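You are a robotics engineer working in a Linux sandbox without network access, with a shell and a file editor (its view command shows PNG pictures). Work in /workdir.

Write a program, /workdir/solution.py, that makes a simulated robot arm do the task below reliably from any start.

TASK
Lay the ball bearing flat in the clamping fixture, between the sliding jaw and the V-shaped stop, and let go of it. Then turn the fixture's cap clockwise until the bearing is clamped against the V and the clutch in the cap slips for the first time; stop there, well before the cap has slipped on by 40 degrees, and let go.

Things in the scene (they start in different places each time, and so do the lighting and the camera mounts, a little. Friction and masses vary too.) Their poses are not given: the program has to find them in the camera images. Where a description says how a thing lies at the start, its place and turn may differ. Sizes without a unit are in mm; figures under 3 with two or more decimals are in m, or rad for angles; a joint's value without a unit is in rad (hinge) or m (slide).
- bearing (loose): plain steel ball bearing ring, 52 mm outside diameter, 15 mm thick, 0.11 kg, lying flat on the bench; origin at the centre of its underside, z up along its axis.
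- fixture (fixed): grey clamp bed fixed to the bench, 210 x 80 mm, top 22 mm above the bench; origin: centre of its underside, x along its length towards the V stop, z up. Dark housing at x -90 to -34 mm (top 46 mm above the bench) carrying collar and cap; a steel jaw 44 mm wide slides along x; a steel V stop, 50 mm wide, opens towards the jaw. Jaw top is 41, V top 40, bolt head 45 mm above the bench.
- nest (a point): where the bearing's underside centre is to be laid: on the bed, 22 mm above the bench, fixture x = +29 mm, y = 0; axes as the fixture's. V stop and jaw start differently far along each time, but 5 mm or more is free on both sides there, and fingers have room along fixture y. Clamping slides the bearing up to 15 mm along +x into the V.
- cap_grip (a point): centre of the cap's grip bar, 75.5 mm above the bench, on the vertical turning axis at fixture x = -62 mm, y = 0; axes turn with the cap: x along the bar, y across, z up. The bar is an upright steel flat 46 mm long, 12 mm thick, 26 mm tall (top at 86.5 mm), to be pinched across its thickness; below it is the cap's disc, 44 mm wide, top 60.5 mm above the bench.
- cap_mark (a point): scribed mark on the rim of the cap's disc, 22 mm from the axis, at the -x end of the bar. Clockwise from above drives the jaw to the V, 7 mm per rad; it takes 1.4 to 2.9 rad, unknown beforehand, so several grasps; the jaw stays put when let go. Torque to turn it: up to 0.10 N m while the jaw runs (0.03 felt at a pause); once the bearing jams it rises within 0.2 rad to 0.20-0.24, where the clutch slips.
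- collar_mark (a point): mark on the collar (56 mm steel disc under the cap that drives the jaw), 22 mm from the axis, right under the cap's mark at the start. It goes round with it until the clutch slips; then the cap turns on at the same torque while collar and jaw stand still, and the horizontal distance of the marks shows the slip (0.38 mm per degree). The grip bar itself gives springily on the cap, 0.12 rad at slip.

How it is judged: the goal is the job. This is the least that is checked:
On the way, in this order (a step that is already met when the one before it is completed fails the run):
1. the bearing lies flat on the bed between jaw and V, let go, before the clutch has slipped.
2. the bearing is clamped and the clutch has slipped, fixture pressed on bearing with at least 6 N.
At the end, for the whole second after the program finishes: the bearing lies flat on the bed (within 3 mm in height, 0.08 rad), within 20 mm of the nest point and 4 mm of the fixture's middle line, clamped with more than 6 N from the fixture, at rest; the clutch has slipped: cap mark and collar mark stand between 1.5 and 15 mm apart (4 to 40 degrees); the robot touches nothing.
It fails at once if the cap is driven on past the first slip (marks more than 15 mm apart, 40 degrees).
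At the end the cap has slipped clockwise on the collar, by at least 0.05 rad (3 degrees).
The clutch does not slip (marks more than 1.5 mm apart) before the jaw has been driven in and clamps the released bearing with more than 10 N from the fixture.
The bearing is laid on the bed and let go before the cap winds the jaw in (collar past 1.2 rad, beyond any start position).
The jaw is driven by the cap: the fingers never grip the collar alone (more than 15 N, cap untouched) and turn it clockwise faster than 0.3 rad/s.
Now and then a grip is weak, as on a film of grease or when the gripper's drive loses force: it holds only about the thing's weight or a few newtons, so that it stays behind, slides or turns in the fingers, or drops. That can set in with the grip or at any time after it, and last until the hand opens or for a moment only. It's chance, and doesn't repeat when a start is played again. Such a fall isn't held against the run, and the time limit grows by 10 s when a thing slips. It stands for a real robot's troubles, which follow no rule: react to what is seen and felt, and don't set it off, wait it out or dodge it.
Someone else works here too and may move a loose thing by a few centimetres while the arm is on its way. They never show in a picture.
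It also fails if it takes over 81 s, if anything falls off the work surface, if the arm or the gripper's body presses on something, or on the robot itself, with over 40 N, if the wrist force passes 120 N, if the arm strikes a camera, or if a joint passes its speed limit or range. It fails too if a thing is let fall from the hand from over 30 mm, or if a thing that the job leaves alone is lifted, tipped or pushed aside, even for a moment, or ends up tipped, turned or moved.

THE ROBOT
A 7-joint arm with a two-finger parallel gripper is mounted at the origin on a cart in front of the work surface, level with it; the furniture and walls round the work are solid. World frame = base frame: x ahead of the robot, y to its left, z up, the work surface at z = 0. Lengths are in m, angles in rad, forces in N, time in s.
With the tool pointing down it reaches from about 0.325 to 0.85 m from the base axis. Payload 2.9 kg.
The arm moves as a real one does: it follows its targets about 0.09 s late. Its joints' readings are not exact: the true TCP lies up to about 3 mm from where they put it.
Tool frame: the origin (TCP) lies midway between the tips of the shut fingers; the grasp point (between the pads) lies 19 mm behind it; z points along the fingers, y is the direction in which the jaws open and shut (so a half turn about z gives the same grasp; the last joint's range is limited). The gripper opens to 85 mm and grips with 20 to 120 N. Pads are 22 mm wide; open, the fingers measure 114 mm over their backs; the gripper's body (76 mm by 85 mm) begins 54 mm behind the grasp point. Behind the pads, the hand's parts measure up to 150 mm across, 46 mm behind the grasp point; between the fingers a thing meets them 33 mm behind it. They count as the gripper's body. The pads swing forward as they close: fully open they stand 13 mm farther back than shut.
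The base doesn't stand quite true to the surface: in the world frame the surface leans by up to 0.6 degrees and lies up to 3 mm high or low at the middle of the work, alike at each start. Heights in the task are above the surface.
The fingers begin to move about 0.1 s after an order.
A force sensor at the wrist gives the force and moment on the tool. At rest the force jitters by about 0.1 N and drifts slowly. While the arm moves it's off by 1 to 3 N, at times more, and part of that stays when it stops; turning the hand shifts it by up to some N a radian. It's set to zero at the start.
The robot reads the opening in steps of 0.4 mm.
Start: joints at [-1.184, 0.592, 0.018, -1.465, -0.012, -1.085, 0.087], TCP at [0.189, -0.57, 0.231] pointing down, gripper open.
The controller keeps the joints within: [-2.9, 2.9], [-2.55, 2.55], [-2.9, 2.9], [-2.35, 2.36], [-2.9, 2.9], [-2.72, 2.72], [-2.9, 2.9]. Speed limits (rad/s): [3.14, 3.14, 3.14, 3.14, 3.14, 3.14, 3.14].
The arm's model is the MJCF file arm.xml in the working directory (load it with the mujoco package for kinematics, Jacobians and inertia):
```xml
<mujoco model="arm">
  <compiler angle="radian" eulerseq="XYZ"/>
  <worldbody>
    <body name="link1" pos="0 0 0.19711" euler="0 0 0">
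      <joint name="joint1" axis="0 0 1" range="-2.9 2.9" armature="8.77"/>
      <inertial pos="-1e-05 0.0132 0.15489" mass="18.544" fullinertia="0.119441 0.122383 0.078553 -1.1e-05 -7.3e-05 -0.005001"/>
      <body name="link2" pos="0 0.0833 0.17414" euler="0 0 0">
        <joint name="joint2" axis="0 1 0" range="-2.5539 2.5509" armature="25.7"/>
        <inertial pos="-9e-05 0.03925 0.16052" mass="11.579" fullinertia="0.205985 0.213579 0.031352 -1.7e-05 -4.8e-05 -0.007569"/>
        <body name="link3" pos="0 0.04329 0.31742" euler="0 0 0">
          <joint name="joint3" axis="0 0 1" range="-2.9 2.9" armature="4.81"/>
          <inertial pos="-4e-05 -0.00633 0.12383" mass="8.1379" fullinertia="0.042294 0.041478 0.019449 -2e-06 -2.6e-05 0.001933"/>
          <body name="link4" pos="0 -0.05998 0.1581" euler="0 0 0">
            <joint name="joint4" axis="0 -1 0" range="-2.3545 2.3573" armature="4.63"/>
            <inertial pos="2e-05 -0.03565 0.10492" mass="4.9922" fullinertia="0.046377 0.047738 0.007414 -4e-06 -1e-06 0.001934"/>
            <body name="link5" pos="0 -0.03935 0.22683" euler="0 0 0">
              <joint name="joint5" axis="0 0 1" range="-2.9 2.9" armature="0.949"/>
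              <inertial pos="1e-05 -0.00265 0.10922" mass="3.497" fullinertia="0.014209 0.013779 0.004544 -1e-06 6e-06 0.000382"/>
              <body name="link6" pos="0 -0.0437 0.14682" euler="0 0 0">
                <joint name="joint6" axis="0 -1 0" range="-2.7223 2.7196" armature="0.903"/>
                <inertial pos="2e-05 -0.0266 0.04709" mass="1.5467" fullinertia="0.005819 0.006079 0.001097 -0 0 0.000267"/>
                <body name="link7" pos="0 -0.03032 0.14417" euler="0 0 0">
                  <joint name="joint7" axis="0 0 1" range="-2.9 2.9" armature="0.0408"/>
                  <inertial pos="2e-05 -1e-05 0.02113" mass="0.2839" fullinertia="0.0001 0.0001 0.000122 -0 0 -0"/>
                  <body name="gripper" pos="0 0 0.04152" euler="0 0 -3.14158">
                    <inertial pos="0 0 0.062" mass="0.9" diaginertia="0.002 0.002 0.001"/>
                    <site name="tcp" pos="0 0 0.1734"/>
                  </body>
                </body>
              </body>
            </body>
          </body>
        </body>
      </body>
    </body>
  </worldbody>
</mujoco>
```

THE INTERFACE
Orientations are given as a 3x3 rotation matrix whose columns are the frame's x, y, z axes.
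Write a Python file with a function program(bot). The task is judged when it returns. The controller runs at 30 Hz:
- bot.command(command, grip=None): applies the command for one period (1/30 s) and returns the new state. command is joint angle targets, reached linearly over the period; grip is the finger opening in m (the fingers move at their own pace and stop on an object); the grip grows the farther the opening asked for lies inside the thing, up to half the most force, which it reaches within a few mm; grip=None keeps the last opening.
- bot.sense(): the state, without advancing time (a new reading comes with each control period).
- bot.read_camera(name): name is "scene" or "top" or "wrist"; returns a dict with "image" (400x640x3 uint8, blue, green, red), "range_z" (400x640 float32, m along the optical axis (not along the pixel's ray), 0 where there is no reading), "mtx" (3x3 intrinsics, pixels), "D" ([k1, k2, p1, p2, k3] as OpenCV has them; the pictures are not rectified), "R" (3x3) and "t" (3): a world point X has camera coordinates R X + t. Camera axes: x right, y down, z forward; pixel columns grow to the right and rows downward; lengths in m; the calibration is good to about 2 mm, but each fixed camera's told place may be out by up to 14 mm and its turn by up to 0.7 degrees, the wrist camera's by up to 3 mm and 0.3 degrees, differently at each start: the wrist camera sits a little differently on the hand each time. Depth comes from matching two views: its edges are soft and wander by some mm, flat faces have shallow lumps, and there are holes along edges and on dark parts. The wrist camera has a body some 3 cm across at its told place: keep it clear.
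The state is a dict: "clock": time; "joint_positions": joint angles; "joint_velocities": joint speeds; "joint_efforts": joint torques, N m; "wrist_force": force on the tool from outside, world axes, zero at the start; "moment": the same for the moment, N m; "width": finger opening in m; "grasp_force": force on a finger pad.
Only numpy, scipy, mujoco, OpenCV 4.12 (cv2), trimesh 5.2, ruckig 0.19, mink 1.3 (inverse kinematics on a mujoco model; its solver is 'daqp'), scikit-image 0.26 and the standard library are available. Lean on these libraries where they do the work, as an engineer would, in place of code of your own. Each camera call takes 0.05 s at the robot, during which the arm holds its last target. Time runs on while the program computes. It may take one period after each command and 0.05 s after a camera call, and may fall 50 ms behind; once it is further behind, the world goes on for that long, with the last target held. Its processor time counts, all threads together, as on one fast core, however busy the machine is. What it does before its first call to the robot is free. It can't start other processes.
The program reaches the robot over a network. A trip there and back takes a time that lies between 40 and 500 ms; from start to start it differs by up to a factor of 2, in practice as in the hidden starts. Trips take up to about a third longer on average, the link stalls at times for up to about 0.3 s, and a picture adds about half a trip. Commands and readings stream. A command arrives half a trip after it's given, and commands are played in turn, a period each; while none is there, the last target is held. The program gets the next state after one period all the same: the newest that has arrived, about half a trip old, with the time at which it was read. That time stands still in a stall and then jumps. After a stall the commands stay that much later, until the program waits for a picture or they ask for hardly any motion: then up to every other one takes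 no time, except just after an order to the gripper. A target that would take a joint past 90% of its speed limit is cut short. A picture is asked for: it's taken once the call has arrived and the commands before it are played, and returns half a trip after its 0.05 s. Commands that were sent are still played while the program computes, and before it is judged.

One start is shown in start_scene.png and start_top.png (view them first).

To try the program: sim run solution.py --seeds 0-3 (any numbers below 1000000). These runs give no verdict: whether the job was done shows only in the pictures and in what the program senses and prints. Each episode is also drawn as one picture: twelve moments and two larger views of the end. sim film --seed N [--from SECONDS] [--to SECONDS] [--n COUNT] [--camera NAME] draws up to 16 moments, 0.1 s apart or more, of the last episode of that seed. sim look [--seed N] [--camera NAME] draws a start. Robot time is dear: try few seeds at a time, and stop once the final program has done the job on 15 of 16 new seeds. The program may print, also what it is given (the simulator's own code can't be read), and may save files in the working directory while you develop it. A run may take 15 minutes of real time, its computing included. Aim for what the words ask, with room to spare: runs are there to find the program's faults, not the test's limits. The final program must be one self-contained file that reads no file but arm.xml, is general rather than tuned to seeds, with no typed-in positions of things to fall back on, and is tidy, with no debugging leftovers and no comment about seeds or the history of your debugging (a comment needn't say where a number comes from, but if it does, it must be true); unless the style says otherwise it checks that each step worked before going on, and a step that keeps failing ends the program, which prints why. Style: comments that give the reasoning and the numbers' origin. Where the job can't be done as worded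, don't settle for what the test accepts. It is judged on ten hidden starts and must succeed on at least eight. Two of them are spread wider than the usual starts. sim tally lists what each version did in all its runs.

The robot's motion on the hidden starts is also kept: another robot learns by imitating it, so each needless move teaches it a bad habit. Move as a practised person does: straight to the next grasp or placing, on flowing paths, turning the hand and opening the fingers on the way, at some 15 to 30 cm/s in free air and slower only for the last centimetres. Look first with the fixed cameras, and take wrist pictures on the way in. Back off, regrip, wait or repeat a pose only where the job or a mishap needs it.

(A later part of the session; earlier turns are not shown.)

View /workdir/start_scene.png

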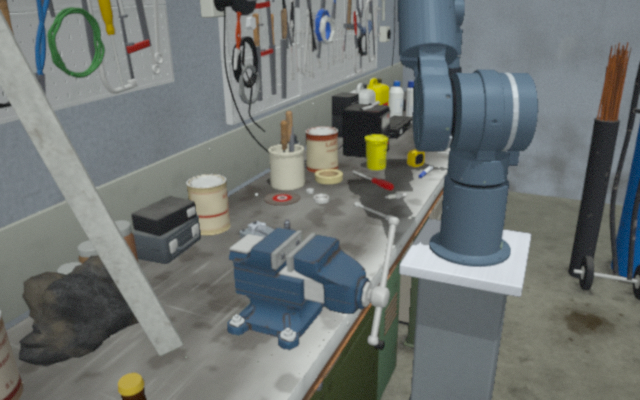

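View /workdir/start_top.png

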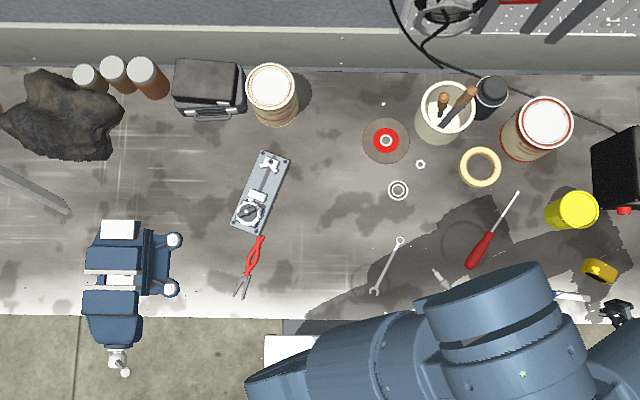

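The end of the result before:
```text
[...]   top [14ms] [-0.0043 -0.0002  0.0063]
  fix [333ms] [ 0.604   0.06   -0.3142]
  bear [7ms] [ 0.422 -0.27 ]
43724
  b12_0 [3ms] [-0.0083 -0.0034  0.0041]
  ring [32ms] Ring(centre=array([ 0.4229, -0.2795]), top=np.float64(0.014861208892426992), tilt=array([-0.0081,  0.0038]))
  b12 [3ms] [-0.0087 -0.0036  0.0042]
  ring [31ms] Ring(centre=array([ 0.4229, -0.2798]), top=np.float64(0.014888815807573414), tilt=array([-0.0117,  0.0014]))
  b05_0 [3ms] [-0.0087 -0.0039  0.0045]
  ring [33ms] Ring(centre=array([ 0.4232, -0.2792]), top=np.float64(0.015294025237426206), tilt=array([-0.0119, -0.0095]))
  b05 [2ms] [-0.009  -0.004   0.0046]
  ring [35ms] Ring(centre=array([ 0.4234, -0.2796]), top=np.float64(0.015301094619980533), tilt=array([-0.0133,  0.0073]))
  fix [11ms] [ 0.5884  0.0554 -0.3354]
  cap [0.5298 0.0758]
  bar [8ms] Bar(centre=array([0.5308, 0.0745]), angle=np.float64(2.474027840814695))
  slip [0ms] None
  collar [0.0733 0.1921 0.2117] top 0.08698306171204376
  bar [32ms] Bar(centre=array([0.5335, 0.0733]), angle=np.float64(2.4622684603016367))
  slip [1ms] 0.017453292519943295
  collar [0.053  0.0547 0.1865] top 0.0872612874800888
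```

```bash
cd /workdir; sed -i 's/0.0125, 0.008, 0.055/0.0125, 0.008, 0.053/; s/(0.012, 0.006, 0.003))/(0.012, 0.006, 0.003, 0.0015))/' solution.py
cat > dev/wrap.py <<'E'

import pickle as _pk, builtins as _b
_program = program
class _Spy:
    def __init__(s,bot): s.bot=bot; s.log=[]; s.pics=[]; s.grip=None
    def sense(s): return s.bot.sense()
    def command(s,q,grip=None):
        st=s.bot.command(q,grip); s.grip=grip or s.grip; s.log.append((np.array(q),s.grip,st)); return st
    def read_camera(s,n):
        c=s.bot.read_camera(n); s.pics.append((n,c,s.bot.sense())); return c
def program(bot):
    spy=_Spy(bot)
    globals()['print']=lambda *a:_b.print(f"[{bot.sense()['clock']:.2f}]",*a)
    try: _program(spy)
    finally:
        c=spy.pics[0][1]['t']; name=f"data/run_{abs(hash(tuple(np.round(c,5))))%100000:05d}.pkl"
        _b.print(name); _pk.dump((spy.log,spy.pics),open(name,'wb'))
E
cat > dev/run.sh <<'E'
cat solution.py ${2:-/dev/null} dev/wrap.py > dev/logged.py; sim run dev/logged.py --seeds $1
E
cat > dev/pl.py <<'E'
import sys
from dev.u import *
L,P=pickle.load(open(f'data/run_{sys.argv[1]}.pkl','rb'))
t0,t1=(float(sys.argv[2]),float(sys.argv[3])) if len(sys.argv)>2 else (0,1e3)
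L=[l for l in L if t0<=l[2]['clock']<=t1]; t=np.array([l[2]['clock'] for l in L]); g=lambda k:np.array([l[2][k] for l in L])
C=np.array([fk(l[0]) for l in L]); M=np.array([fk(q) for q in g('joint_positions')]); C[:,3]=np.unwrap(C[:,3]); M[:,3]=np.unwrap(M[:,3])
sp=np.r_[0,np.linalg.norm(np.diff(M[:,:3],axis=0),axis=1)/np.maximum(np.diff(t),1/30)]
cv2.imwrite('m.png',plot([('z cmd/meas',t,np.c_[C[:,2],M[:,2]]),('speed',t,sp),('xy cmd, meas rel end mm',t,np.clip(np.c_[C[:,:2]-C[-1,:2],M[:,:2]-C[-1,:2]]*1000,-5,5)),('heading',t,np.c_[C[:,3],M[:,3]]),('F',t,g('wrist_force')),('Mz',t,g('moment')[:,2]),('width mm, grasp N',t,np.c_[g('width')*1000,g('grasp_force')])],H=190))
ims=[c['image'] for n,c,s in P]; ims+=[ims[0]*0]*(-len(ims)%3)
cv2.imwrite('m2.png',np.vstack([np.hstack(ims[i:i+3]) for i in range(0,len(ims),3)]))
E
bash dev/run.sh 2
```

```text
seed 2: ran (18.17 s, 0.33 s of it while the program computed)
  peaks (forces smoothed over 0.04 s; joint_speed as a share of its limit): {'wrist_N': 12.85, 'joint_speed': 0.63}; upsets: ['bearing was moved 19 mm at 1.5 s']
  printed:
    [8.77] bearing -0.6 mm along and +0.9 mm across from the nest, -1.8 mm above the bed, tilted 0.013 rad
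    [10.78] slip at start 0.017453292519943295 Bar(centre=array([0.53358022, 0.07379651]), angle=np.float64(-0.6857042136218945)) (Bar(centre=array([0.53088362, 0.07468791]), angle=np.float64(-0.710853711792599)), np.float64(-0.3408480590366767))
    [16.77] cap wound 2.74 rad, stopped by: slip; marks 20 degrees apart
    [16.77] bearing +7.7 mm along and -1.0 mm across from the nest, -1.6 mm above the bed, tilted 0.011 rad
    [16.77] done: the bearing is clamped and the clutch has slipped
    data/run_79036.pkl
seed 2 drawn, picture: /workdir/pics/film_8_2.png
1 run
```

```bash
cd /workdir; python -m dev.pl 79036
```

View /workdir/m.png

View /workdir/m2.png

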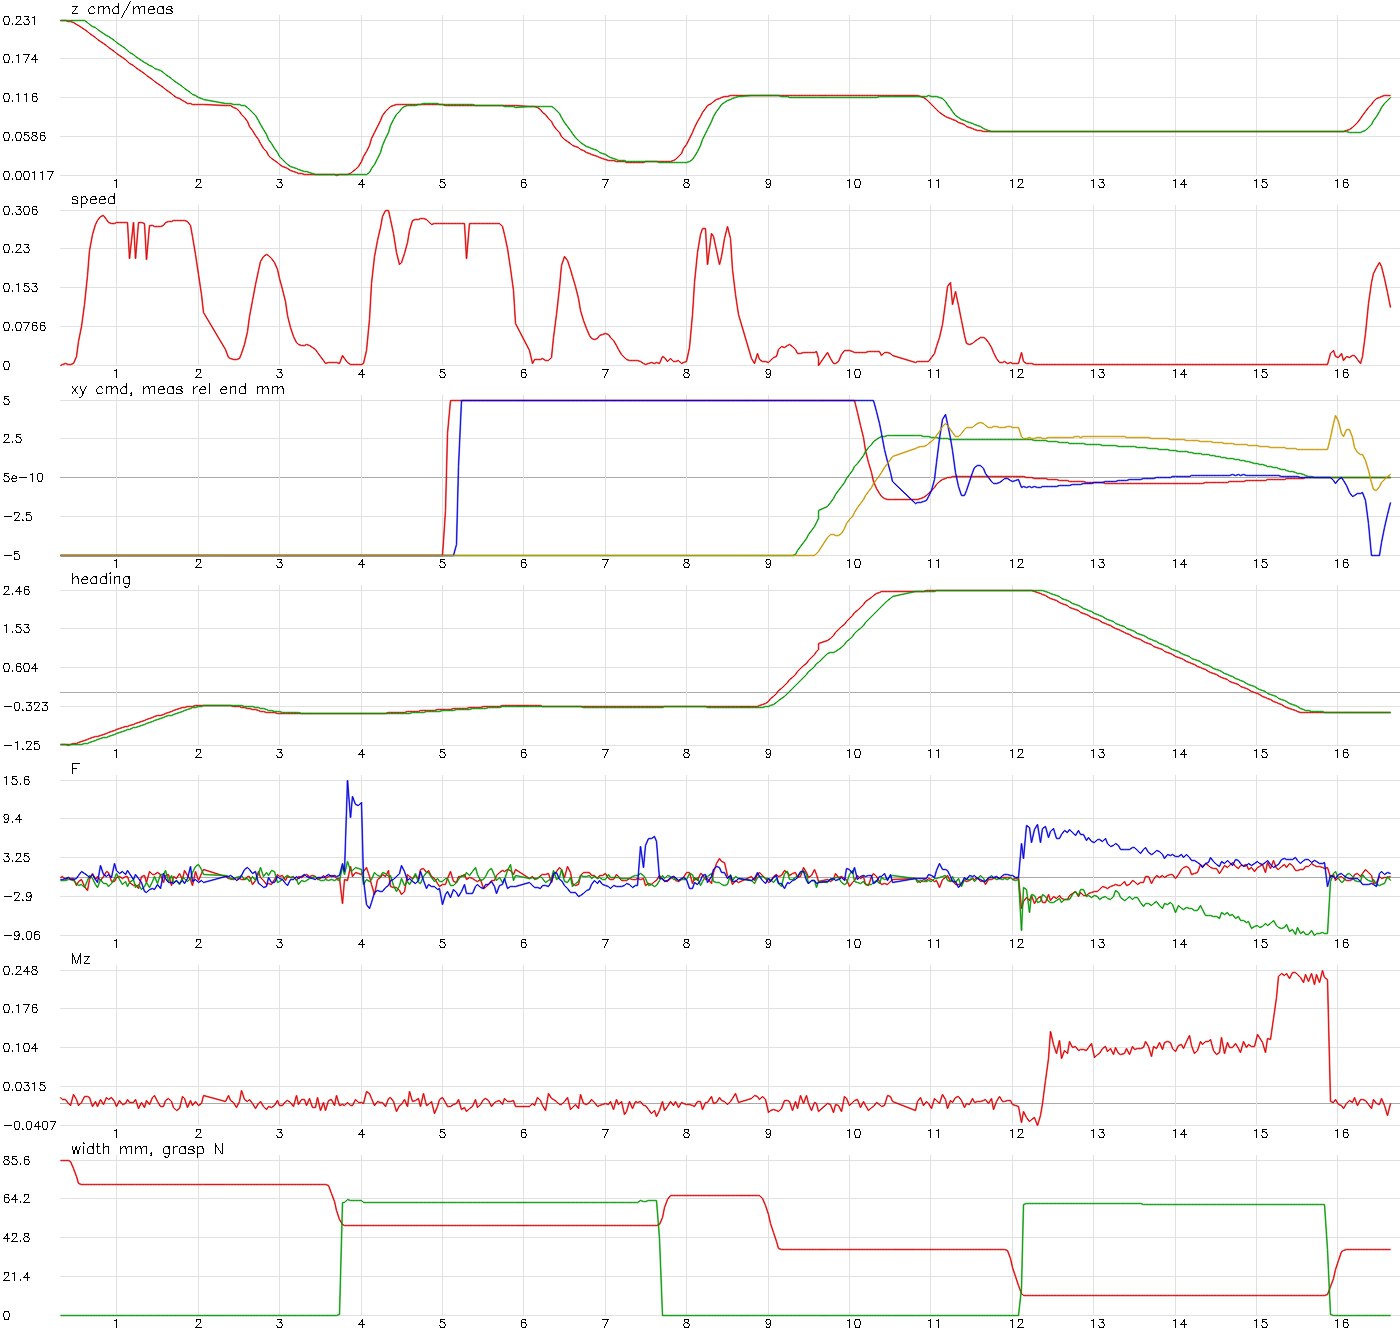

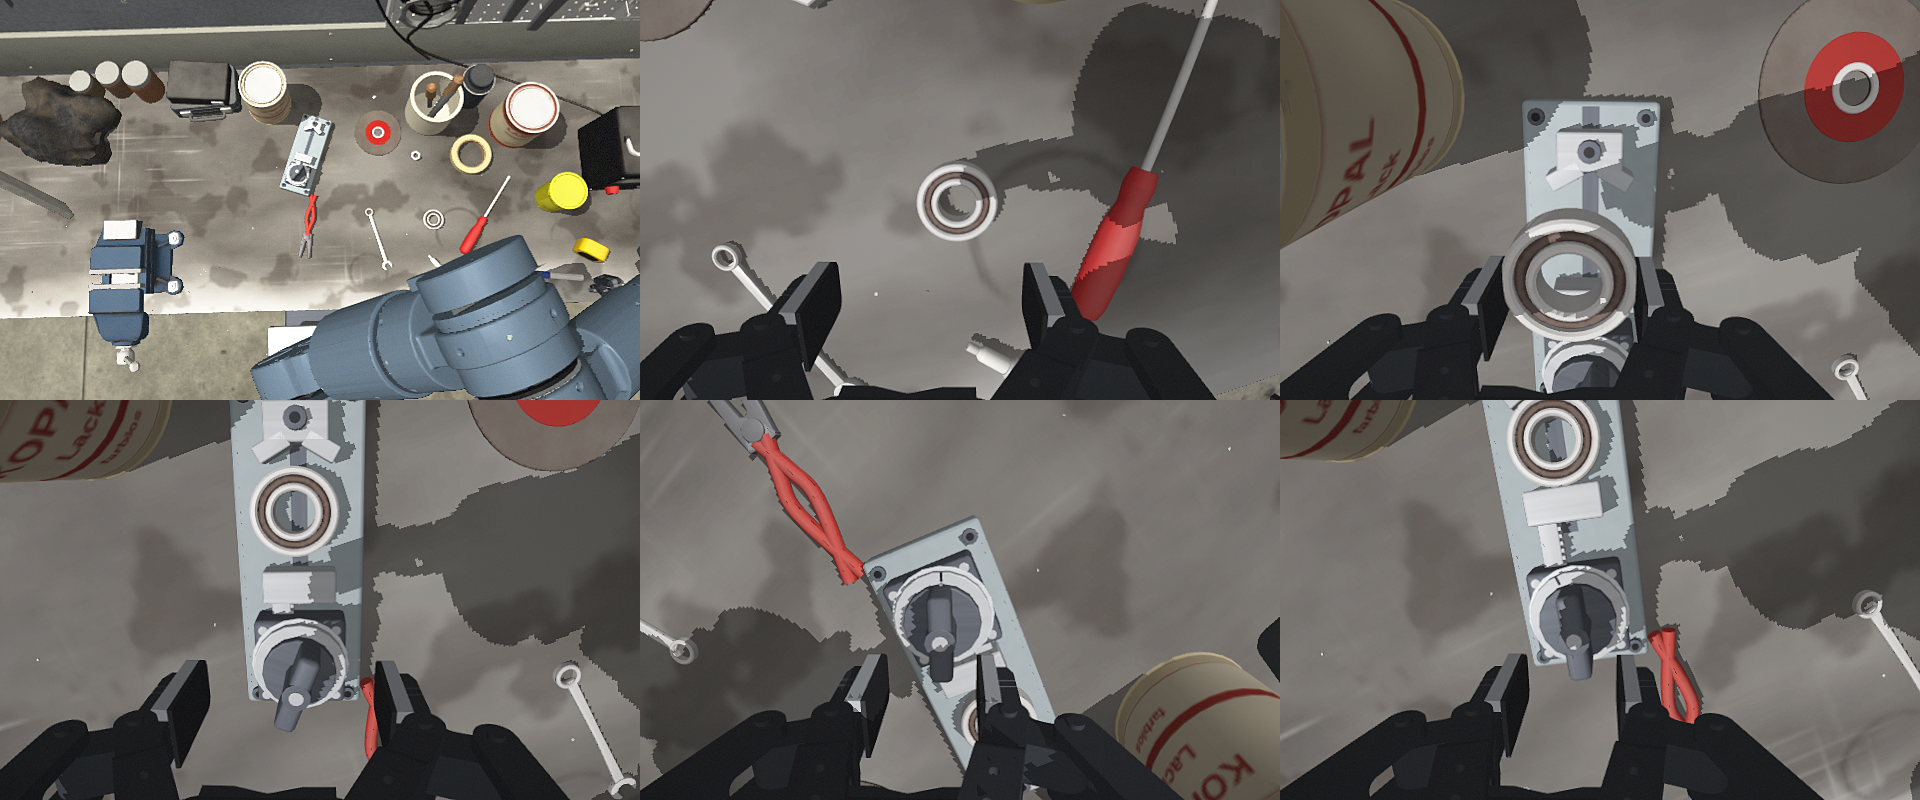

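```bash
cd /workdir; python -c "
from dev.u import *
L,P=pickle.load(open('data/run_79036.pkl','rb'))
L=[l for l in L if l[2]['clock']>11.4]; t=np.array([l[2]['clock'] for l in L]); g=lambda k:np.array([l[2][k] for l in L])
Q=np.array([l[0] for l in L]); q=g('joint_positions'); r=Q[25]
cv2.imwrite('m.png',plot([(f'q{j+1} cmd meas mrad',t,np.clip(np.c_[Q[:,j]-r[j],q[:,j]-r[j]]*1000,-12,12)) for j in range(6)]+[('eff1,3,5',t,(g('joint_efforts')-g('joint_efforts')[10])[:,[0,2,4]]),('M',t,g('moment'))],H=170))
"
```

View /workdir/m.png

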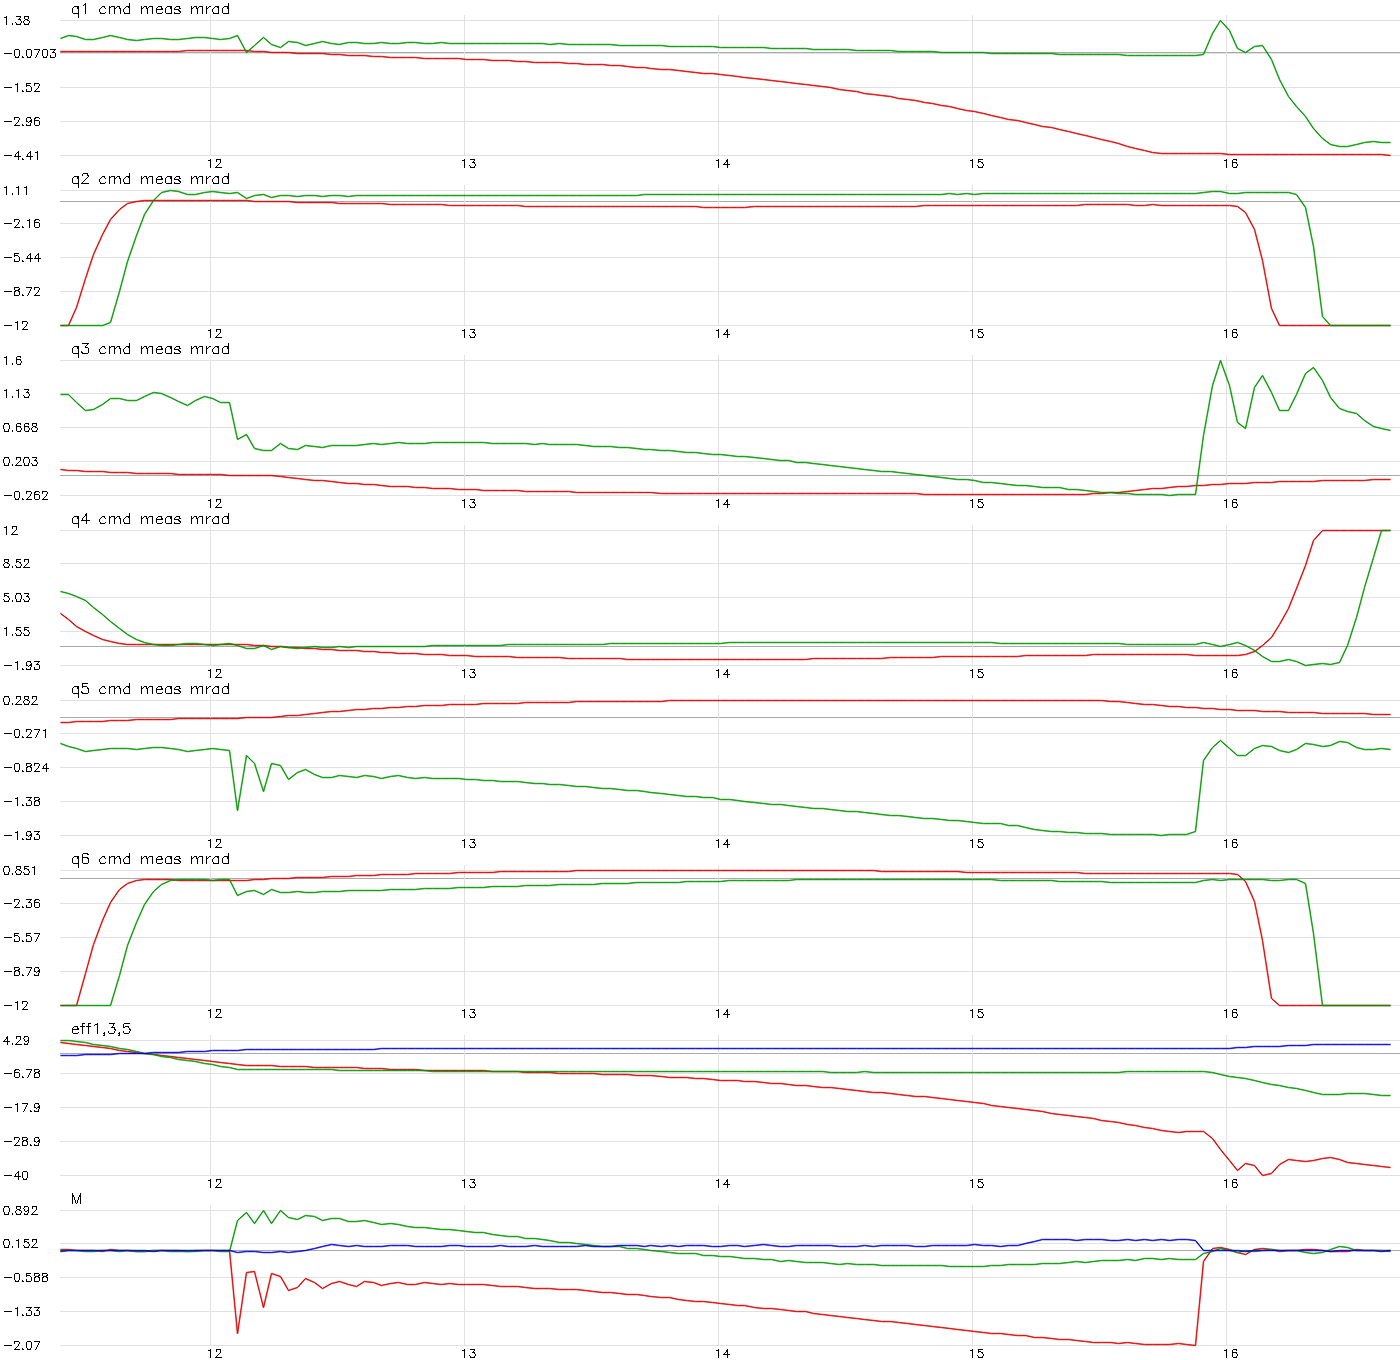

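```bash
cd /workdir; cat > dev/off2.py <<'E'
from dev.u import *
import solution as S
np.set_printoptions(precision=2,suppress=True)
Rtc=np.array([[-3.19480735e-04,-9.55354178e-01,-2.95462844e-01],[9.99999892e-01,-4.05312359e-04,2.29254397e-04],[-3.38773888e-04,-2.95462738e-01,9.55354204e-01]]); ptc=np.array([0.07492855,0.01194132,-0.14283395])
rows=[]
for f in sorted(glob.glob('data/sv*')):
    d=pickle.load(open(f,'rb')); print(f); row=[]
    p=S.Picture('wrist',d['n11'][0]); F=S.measure_fixture(p,np.r_[d['est'][0],d['est'][1]]); B=[]
    for n in ['c14','c13r']:
        p=S.Picture('wrist',d[n][0]); B.append((S.measure_bar(p,S.on_fixture(F,S.CAP_X)).centre,d[n][1][3]))
    e=np.linalg.solve(S.rotation(B[1][1])-S.rotation(B[0][1]),B[1][0]-B[0][0]); print(' two-view e (tool x,y)',e*[1000,-1000])
    for n in ['start','b12','n11','c14','c13r']:
        c=d[n][0]; X=(S.Picture.rays['wrist']*c['range_z'][...,None])[c['range_z']>0]@Rtc.T+ptc; w=d[n][2]['width']
        X=X[X[:,2]<.01]*1000; sb=S.pad_setback(w)*1000
        k=(X[:,2]>-sb-28)&(X[:,2]<-sb-10)&(abs(abs(X[:,1])-w*500-3)<8)
        o=[]
        for sgn in(-1,1):
            Y=X[k&(X[:,1]*sgn>0)]; x90=np.percentile(Y[:,0],85); side=Y[(Y[:,0]<x90-5)&(Y[:,0]>x90-16)]
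            Z=X[(X[:,1]*sgn>0)&(abs(X[:,0]-x90)<2)&(abs(abs(X[:,1])-w*500-3)<8)]
            o+=[x90,np.median(side[:,1])-sgn*w*500 if len(side) else np.nan,np.percentile(Z[:,2],98)+sb]
        print(' ',n,round(w*1000,1),np.array(o))
        if n in('start','c14'):
            for a,b in((1,0),(0,2)):
                im=np.zeros((300,440,3),np.uint8); Y=X[X[:,2]>-sb-35]
                for q in Y: cv2.circle(im,(int(220+q[a]*4),int(150+q[b]*4+(60 if b==2 else 0))),0,(255,255,255) if q[1]>0 else (0,200,255))
                row.append(im)
    rows.append(np.hstack(row))
cv2.imwrite('m.png',np.vstack(rows))
E
python -m dev.off2
```

View /workdir/m.png

```text
data/sv_0.500_0.066.pkl
 two-view e (tool x,y) [ 0.19 -1.94]
  start 85.6 [ 9.15 -2.35 -7.64  9.56 -2.77 -9.37]
  b12 85.6 [ 9.12 -2.47 -6.72  9.56 -2.63 -9.31]
  n11 52.1 [ 9.5  -2.41 -8.22  9.74 -2.43 -9.87]
  c14 40.1 [  9.16  -2.56  -8.01   9.47  -1.87 -10.86]
  c13r 40.1 [  9.52  -2.46  -8.83   9.59  -2.25 -10.46]
data/sv_0.532_0.158.pkl
 two-view e (tool x,y) [1.58 0.3 ]
  start 85.6 [ 10.77   0.02  -9.2   10.86  -0.82 -11.44]
  b12 85.6 [10.77  0.   -9.52 10.61 -0.4  -9.8 ]
  n11 52.1 [ 10.79  -0.02 -10.01  11.26  -0.52 -11.61]
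  c14 40.1 [ 10.85  -0.17 -10.08  10.97   0.   -11.33]
  c13r 40.1 [ 10.63   0.05  -9.85  11.08  -0.08 -11.05]
data/sv_0.604_0.058.pkl
 two-view e (tool x,y) [-1.89  0.49]
  start 85.6 [ 7.82 -0.49 -7.87  8.17 -0.21 -8.13]
  b12 85.6 [ 7.76 -0.41 -6.11  8.12 -0.1  -8.76]
  n11 52.1 [ 8.03  0.06 -7.29  8.35 -0.55 -8.43]
  c14 40.1 [ 8.05 -0.11 -6.87  8.27 -0.13 -8.23]
  c13r 40.1 [ 8.13 -0.1  -6.73  8.43 -0.03 -8.5 ]
```

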